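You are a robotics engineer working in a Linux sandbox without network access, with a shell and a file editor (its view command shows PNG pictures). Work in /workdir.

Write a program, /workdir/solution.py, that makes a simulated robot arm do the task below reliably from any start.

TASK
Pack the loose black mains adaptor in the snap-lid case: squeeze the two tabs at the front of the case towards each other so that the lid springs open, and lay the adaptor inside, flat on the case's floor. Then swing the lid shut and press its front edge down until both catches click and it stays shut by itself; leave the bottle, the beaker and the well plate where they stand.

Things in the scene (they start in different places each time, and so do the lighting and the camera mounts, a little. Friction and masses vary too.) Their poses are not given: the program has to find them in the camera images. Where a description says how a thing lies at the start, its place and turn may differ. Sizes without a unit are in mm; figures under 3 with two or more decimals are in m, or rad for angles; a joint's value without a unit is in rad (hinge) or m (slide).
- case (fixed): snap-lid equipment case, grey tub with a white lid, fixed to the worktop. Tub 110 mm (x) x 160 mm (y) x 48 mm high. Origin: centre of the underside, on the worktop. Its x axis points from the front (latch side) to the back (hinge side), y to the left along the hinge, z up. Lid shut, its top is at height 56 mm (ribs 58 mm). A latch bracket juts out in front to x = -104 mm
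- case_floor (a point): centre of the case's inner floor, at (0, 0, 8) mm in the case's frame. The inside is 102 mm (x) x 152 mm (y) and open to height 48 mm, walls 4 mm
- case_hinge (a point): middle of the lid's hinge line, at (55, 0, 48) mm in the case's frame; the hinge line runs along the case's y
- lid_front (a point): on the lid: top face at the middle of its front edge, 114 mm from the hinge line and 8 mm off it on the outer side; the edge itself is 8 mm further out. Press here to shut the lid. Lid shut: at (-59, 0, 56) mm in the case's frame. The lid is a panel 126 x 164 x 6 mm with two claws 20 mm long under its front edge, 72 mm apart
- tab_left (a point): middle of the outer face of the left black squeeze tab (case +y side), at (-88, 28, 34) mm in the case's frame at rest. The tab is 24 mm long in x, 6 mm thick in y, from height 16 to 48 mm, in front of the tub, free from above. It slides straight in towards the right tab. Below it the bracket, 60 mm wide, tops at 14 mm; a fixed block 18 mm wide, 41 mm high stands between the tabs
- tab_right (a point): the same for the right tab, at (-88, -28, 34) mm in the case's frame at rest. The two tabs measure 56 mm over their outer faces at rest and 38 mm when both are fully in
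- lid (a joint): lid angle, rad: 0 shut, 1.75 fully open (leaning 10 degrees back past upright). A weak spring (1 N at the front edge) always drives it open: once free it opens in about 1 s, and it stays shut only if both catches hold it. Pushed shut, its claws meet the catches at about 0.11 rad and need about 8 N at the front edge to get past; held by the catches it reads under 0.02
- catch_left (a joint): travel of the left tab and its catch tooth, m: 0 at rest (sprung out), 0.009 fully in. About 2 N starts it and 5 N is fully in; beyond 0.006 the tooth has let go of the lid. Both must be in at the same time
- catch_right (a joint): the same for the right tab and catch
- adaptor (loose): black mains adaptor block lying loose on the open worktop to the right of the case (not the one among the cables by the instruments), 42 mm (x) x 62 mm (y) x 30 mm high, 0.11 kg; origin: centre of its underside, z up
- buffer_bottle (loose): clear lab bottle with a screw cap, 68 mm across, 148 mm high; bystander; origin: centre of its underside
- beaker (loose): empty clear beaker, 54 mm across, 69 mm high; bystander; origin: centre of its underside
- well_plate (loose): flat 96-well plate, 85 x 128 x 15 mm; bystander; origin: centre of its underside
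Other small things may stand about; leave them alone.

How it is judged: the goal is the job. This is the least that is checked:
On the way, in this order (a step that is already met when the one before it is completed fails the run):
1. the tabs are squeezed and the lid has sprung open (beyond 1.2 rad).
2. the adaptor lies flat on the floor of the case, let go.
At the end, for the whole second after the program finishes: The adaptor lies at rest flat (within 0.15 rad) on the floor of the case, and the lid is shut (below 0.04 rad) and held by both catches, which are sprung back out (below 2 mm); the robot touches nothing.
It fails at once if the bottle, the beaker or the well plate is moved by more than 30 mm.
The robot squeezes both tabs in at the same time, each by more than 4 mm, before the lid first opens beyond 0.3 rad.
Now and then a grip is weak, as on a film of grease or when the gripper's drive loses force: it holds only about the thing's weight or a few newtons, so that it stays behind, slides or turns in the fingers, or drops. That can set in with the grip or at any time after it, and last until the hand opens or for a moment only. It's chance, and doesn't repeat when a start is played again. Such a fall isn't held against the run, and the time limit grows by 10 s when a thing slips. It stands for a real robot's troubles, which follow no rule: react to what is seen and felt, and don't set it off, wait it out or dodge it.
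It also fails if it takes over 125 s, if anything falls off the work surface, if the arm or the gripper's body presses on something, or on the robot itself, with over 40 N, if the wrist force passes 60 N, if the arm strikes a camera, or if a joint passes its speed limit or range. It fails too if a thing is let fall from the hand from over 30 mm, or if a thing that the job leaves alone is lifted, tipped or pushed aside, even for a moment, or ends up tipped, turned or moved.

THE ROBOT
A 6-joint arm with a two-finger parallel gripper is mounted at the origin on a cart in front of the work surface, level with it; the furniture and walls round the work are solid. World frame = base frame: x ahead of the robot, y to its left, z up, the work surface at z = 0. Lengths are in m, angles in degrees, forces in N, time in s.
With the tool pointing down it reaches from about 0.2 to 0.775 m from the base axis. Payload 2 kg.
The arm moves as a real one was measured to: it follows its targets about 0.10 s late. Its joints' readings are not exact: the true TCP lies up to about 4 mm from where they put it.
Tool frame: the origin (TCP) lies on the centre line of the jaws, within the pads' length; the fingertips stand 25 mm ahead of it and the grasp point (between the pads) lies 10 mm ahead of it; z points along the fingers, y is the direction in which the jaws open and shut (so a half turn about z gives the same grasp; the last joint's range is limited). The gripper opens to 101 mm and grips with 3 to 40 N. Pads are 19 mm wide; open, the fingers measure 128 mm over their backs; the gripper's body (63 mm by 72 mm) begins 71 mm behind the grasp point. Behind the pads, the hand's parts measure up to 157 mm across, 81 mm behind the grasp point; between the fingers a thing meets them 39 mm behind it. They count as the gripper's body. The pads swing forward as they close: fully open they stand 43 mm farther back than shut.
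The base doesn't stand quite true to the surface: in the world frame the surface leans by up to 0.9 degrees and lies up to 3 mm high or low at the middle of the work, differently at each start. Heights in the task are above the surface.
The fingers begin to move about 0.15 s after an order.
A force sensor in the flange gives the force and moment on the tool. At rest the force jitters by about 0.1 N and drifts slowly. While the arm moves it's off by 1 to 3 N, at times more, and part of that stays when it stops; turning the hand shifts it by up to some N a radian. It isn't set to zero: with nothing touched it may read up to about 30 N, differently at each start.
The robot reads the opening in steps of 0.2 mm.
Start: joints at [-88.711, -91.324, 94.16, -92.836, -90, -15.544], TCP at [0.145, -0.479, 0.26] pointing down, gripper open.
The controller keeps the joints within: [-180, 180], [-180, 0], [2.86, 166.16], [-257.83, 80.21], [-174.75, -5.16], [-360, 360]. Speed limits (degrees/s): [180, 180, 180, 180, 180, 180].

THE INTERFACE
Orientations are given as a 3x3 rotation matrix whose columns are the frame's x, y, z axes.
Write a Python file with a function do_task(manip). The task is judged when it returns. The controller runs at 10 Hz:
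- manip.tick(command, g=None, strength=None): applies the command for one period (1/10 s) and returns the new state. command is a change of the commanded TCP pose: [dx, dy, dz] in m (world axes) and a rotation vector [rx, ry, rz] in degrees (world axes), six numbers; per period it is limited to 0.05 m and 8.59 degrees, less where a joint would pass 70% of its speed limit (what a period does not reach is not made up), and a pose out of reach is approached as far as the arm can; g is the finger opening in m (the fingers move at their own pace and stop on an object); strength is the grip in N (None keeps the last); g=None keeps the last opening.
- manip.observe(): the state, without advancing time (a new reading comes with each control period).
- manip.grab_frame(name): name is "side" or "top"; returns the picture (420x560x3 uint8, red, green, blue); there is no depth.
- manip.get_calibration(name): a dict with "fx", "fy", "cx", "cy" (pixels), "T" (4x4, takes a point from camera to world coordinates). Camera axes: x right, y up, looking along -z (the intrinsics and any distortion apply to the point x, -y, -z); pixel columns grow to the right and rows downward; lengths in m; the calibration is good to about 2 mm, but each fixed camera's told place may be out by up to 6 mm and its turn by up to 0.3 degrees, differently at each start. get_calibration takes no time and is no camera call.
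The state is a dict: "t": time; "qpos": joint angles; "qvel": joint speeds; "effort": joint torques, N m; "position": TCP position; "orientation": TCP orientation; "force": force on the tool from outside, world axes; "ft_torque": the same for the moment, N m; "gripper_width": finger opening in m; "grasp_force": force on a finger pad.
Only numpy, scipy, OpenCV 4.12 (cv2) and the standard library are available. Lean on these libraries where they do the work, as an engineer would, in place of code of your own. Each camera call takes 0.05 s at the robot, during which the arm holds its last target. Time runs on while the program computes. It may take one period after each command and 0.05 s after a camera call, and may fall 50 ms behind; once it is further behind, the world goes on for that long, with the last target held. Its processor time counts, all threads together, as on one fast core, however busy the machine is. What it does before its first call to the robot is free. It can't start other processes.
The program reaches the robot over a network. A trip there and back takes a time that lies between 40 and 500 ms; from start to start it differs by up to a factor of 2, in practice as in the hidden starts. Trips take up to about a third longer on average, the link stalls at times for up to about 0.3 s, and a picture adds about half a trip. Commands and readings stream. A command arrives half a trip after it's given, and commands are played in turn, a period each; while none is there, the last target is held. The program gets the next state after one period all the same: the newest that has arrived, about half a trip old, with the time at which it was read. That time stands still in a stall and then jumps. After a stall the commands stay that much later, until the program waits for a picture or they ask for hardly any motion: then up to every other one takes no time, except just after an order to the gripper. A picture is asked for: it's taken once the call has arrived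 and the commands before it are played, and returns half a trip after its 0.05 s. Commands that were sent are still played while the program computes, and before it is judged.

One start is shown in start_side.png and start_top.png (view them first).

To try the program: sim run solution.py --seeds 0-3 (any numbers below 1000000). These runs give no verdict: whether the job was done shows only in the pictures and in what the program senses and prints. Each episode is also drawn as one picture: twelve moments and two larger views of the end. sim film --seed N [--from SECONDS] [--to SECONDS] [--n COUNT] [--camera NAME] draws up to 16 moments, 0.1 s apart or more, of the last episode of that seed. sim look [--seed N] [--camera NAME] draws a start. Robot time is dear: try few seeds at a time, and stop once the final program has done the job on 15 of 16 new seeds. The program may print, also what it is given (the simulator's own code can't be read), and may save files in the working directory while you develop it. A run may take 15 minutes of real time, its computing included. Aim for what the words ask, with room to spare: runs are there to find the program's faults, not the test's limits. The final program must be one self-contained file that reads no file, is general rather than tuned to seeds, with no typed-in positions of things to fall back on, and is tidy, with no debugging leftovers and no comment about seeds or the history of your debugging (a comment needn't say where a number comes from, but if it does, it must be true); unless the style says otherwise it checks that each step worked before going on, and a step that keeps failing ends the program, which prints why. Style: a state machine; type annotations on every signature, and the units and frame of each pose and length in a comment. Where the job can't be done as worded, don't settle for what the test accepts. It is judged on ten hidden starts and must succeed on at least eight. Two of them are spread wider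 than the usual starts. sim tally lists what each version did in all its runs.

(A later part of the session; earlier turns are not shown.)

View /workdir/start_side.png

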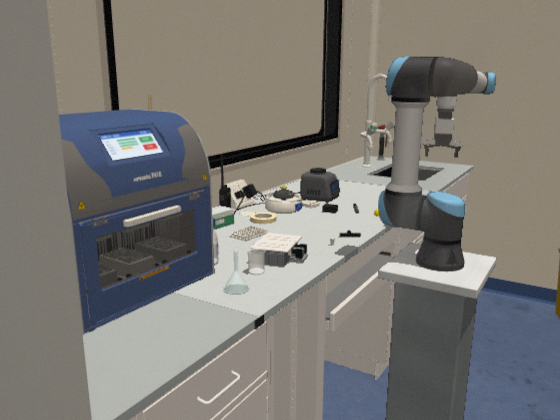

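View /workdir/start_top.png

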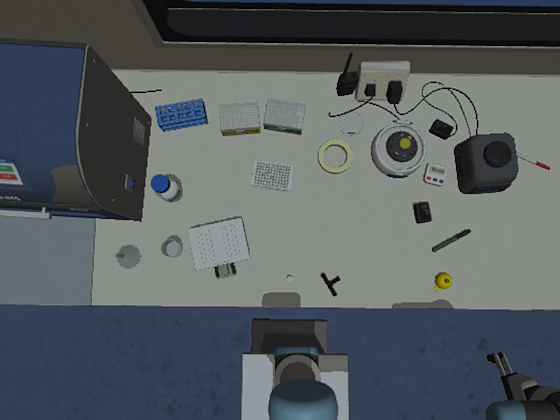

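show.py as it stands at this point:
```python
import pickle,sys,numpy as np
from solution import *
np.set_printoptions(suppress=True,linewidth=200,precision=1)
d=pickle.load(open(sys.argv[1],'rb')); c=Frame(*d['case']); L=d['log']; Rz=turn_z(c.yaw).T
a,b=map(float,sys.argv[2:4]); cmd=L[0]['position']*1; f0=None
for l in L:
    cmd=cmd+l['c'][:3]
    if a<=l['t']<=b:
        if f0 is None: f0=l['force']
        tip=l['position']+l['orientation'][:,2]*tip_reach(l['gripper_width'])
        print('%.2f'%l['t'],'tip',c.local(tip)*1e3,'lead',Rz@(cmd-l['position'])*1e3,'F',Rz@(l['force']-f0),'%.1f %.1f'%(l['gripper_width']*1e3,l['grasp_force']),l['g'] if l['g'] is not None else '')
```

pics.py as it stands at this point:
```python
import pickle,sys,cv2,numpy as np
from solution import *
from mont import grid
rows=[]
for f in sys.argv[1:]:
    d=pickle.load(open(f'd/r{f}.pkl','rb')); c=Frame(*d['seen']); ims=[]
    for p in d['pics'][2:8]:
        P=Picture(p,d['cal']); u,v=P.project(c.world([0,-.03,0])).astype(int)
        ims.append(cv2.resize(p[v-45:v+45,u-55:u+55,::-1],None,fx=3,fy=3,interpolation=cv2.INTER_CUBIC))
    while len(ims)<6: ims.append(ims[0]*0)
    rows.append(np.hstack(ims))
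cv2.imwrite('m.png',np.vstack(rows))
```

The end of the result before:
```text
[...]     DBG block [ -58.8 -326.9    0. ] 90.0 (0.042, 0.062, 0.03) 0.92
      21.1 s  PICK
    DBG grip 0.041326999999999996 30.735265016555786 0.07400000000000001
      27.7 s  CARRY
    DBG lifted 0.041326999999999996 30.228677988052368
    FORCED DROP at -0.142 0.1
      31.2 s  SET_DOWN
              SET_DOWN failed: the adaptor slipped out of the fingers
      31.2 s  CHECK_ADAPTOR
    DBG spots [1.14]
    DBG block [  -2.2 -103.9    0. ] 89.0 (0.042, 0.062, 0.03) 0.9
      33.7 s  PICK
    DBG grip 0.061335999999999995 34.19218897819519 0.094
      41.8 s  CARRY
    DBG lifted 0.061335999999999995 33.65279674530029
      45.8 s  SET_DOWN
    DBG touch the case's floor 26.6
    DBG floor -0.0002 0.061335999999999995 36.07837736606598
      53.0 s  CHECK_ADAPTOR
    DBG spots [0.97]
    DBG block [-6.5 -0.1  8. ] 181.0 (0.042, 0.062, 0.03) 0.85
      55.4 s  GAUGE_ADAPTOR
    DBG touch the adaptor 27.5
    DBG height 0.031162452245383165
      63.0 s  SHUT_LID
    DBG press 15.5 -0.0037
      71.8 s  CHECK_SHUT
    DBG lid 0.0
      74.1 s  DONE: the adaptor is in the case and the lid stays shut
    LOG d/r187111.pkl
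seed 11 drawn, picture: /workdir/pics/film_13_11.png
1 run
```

```bash
cd /workdir; sed -i 's/c.world(\[0,-.03,0\])/c.world([0,-.12,0])/; s/u-55:u+55/u-65:u+65/;s/\[2:8\]/[1:7]/;s/fx=3,fy=3/fx=2.5,fy=2.5/' pics.py; python3 pics.py 185663 186303 187111; python3 show.py d/r186303.pkl 53 57.2; python3 show.py d/r185663.pkl 36 40; sim film --seed 20 --from 30 --to 57 --n 12
```

View /workdir/m.png

```text
36.02 tip [ -22.  -246.1   71.9] lead [ 0.1 -0.  -7.9] F [0. 0. 0.] 74.1 0.0 
36.11 tip [ -22.  -246.1   66.7] lead [ 0.1 -0.1 -2.7] F [-1.   0.5 -0.2] 74.1 0.0 
36.21 tip [ -22.1 -246.1   64.3] lead [ 0.1 -0.1 -0.2] F [-1.   0.4  0. ] 74.1 0.0 
36.31 tip [ -22.  -246.1   64. ] lead [ 0. -0.  0.] F [-1.   0.2 -0. ] 74.1 0.0 
36.42 tip [ -22.  -246.1   64. ] lead [ 0. -0.  0.] F [-0.9  0.4  0.1] 74.1 0.0 
36.48 tip [ -22.  -246.1   64. ] lead [ 0.   0.  -1.1] F [-1.   0.4 -0.1] 74.1 0.0 
36.60 tip [ -21.9 -246.2   64. ] lead [-0.   0.  -2.2] F [-0.8  0.2  0.2] 74.1 0.0 
36.71 tip [ -21.9 -246.1   64. ] lead [-0.  -0.  -3.4] F [-1.1  0.1  0.1] 74.1 0.0 
36.76 tip [ -21.9 -246.2   64. ] lead [-0.   0.  -3.9] F [-0.8  0.1  0.3] 74.1 0.0 
36.92 tip [ -21.9 -246.2   62.5] lead [-0.   0.  -2.5] F [-1.   0.3  0.8] 74.1 0.0 
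36.99 tip [ -21.9 -246.1   61.7] lead [-0.  -0.  -2.7] F [-0.9  0.1  0.4] 74.1 0.0 
37.09 tip [ -22.  -246.1   60.7] lead [ 0.  -0.  -2.9] F [-1.1  0.1  0.3] 74.1 0.0 
37.20 tip [ -22.  -246.1   60.1] lead [ 0.  -0.  -3.4] F [-0.8 -0.   0.5] 74.1 0.0 
37.29 tip [ -21.9 -246.2   59.8] lead [-0.   0.  -3.6] F [-1.4 -0.1  0.4] 74.1 0.0 
37.40 tip [ -21.9 -246.1   58.7] lead [-0.   0.  -2.8] F [-0.8  0.5 -0.2] 74.1 0.0 
37.49 tip [ -21.9 -246.1   57.7] lead [-0.  -0.  -2.9] F [-1. -0.  0.] 74.1 0.0 
37.61 tip [ -22.  -246.1   56.6] lead [ 0.  -0.  -1.9] F [-1.1  0.2  0.3] 74.1 0.0 
37.70 tip [ -22.  -246.1   56.2] lead [ 0.  -0.  -1.4] F [-1.   0.3 -0.1] 74.1 0.0 
37.82 tip [ -21.9 -246.2   55.4] lead [-0.   0.  -0.7] F [-1.2  0.4  0.1] 74.1 0.0 
37.91 tip [ -22.  -246.1   54.8] lead [ 0.  -0.  -0.1] F [-1.   0.2  0.1] 74.1 0.0 
38.00 tip [ -22.  -246.1   54.8] lead [ 0. -0.  0.] F [-1.1  0.1  0.2] 74.1 0.0 
38.09 tip [ -22.  -246.1   54.8] lead [0. 0. 0.] F [-1.1  0.3  0.4] 74.1 0.0 0.02
38.18 tip [ -21.9 -246.1   54.8] lead [-0. -0.  0.] F [-1.   0.2  0.4] 74.1 0.0 
38.30 tip [ -21.9 -246.1   54.8] lead [-0. -0.  0.] F [-1.3 -0.1  0.3] 74.1 0.0 
38.36 tip [ -21.9 -246.1   54.8] lead [0. 0. 0.] F [-1.2  0.1  0.1] 74.1 0.0 
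38.49 tip [ -21.9 -246.2   52.3] lead [-0.  0. -0.] F [-0.8 -0.  -0.2] 69.0 0.0 
38.62 tip [ -21.9 -246.1   46.1] lead [ 0. -0.  0.] F [-1.1 -0.2 -0.1] 53.1 0.0 
38.72 tip [ -21.9 -246.1   42.6] lead [0. 0. 0.] F [-1.  -0.2 -0.1] 40.4 0.1 
38.81 tip [ -21.3 -247.    42.1] lead [-0.6  0.8 -1.7] F [-10.4   0.9  35.6] 29.4 17.6 
38.89 tip [ -20.8 -247.6   42.1] lead [-1.1  1.4 -2.9] F [-10.6   0.5  38.8] 20.8 19.6 
39.01 tip [ -20.8 -247.6   42.1] lead [-1.   1.4 -3. ] F [-10.6   0.7  38.5] 20.6 19.4 
39.12 tip [ -20.8 -247.6   42.1] lead [-1.   1.3 -3. ] F [-10.3   0.6  38.3] 20.6 19.4 0.07400000000000001
39.20 tip [ -20.8 -247.6   42.1] lead [-1.   1.3 -3. ] F [-10.3   0.8  38.6] 20.6 19.4 
39.29 tip [ -20.8 -247.6   42.1] lead [-1.   1.3 -3. ] F [-10.3   0.6  38.7] 20.6 19.4 
39.40 tip [ -20.8 -247.6   42.1] lead [-1.   1.3 -3. ] F [-10.2   0.8  38.7] 20.6 19.4 
39.49 tip [ -20.3 -247.3   42.4] lead [-1.5  1.1 -2.6] F [ 2.7 -0.3 14. ] 25.6 7.4 
39.60 tip [ -21.7 -246.3   42.9] lead [-0.2  0.1 -0.6] F [-1.3 -0.  -0.2] 39.3 0.0 
39.68 tip [ -21.9 -246.2   45.2] lead [ 0.   0.  -0.1] F [-1.1 -0.4  0.3] 49.9 0.0 
39.79 tip [ -22.  -246.2   50. ] lead [ 0.  0. -0.] F [-1.1 -0.4  0.3] 63.8 0.0 
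39.80 tip [ -21.9 -246.2   50.4] lead [-0.  0. -0.] F [-1.2 -0.3  0.2] 64.7 0.0 
40.00 tip [ -21.9 -246.1   54.8] lead [-0. -0.  0.] F [-1.  -0.3  0. ] 74.1 0.0 
picture: /workdir/pics/part_0_20.png
Traceback (most recent call last):
  File "/workdir/pics.py", line 6, in <module>
    d=pickle.load(open(f'd/r{f}.pkl','rb')); c=Frame(*d['seen']); ims=[]
                  ~~~~^^^^^^^^^^^^^^^^^^^^
FileNotFoundError: [Errno 2] No such file or directory: 'd/r186303.pkl'
Traceback (most recent call last):
  File "/workdir/show.py", line 4, in <module>
    d=pickle.load(open(sys.argv[1],'rb')); c=Frame(*d['case']); L=d['log']; Rz=turn_z(c.yaw).T
                  ~~~~^^^^^^^^^^^^^^^^^^
FileNotFoundError: [Errno 2] No such file or directory: 'd/r186303.pkl'
```

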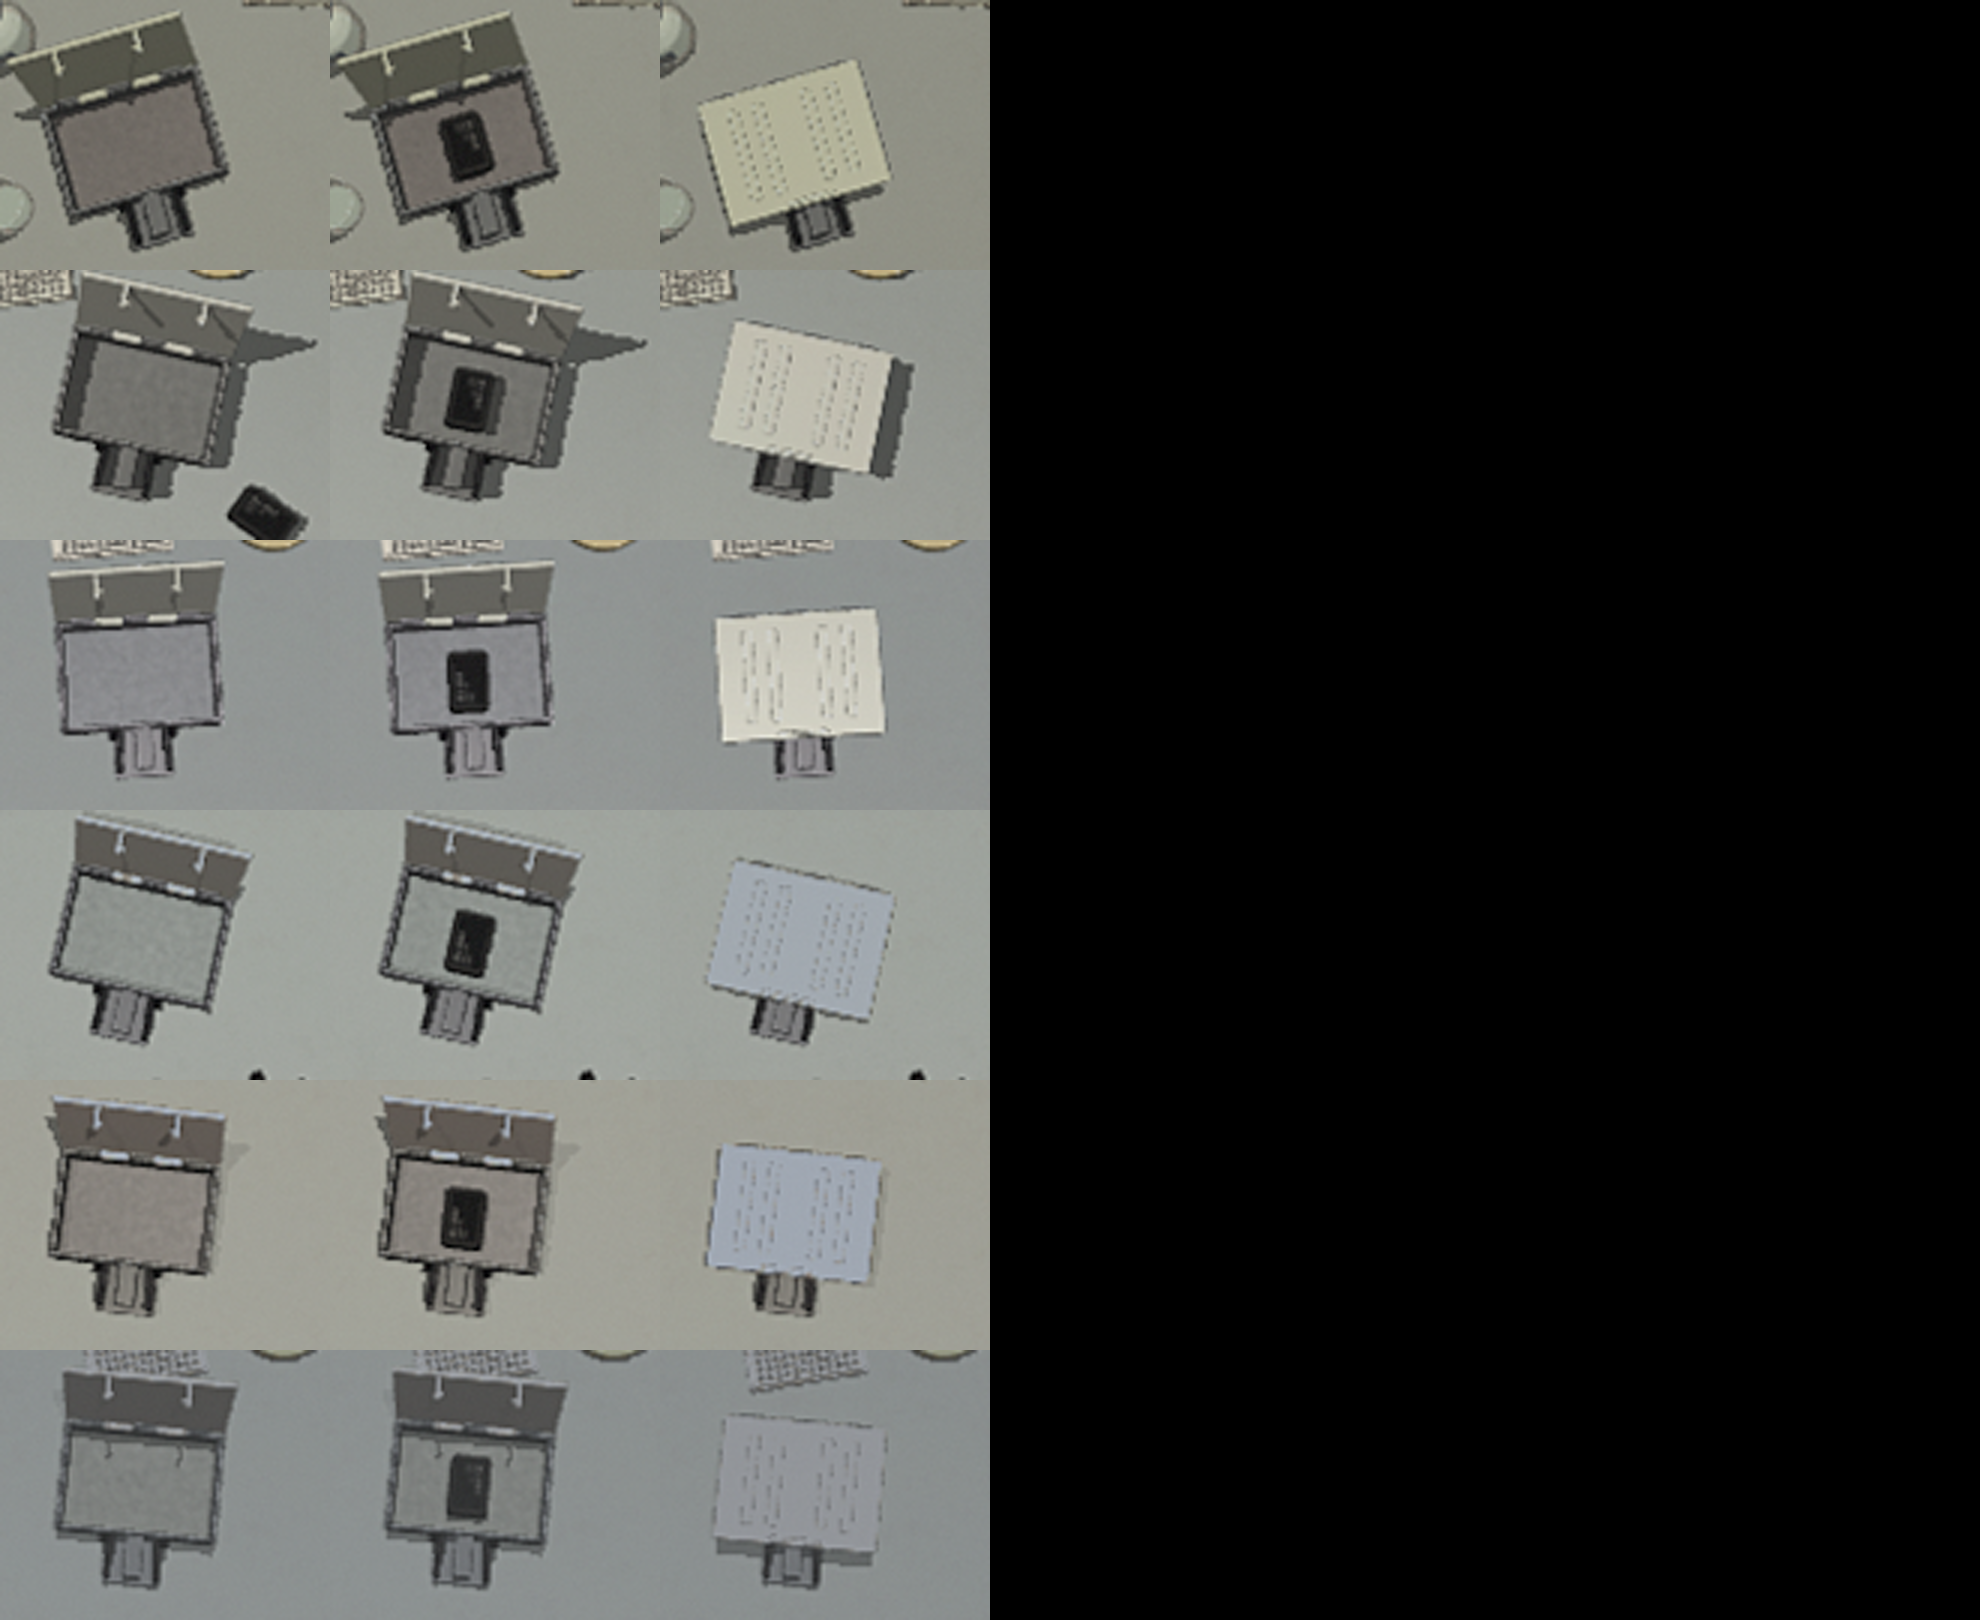

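```bash
cd /workdir; sed -i 's/fx=2.5,fy=2.5/fx=4,fy=4/;s/\[1:7\]/[1:5]/;s/<6/<4/' pics.py; python3 pics.py 185663 187111
```

View /workdir/m.png

View /workdir/pics/part_0_20.png

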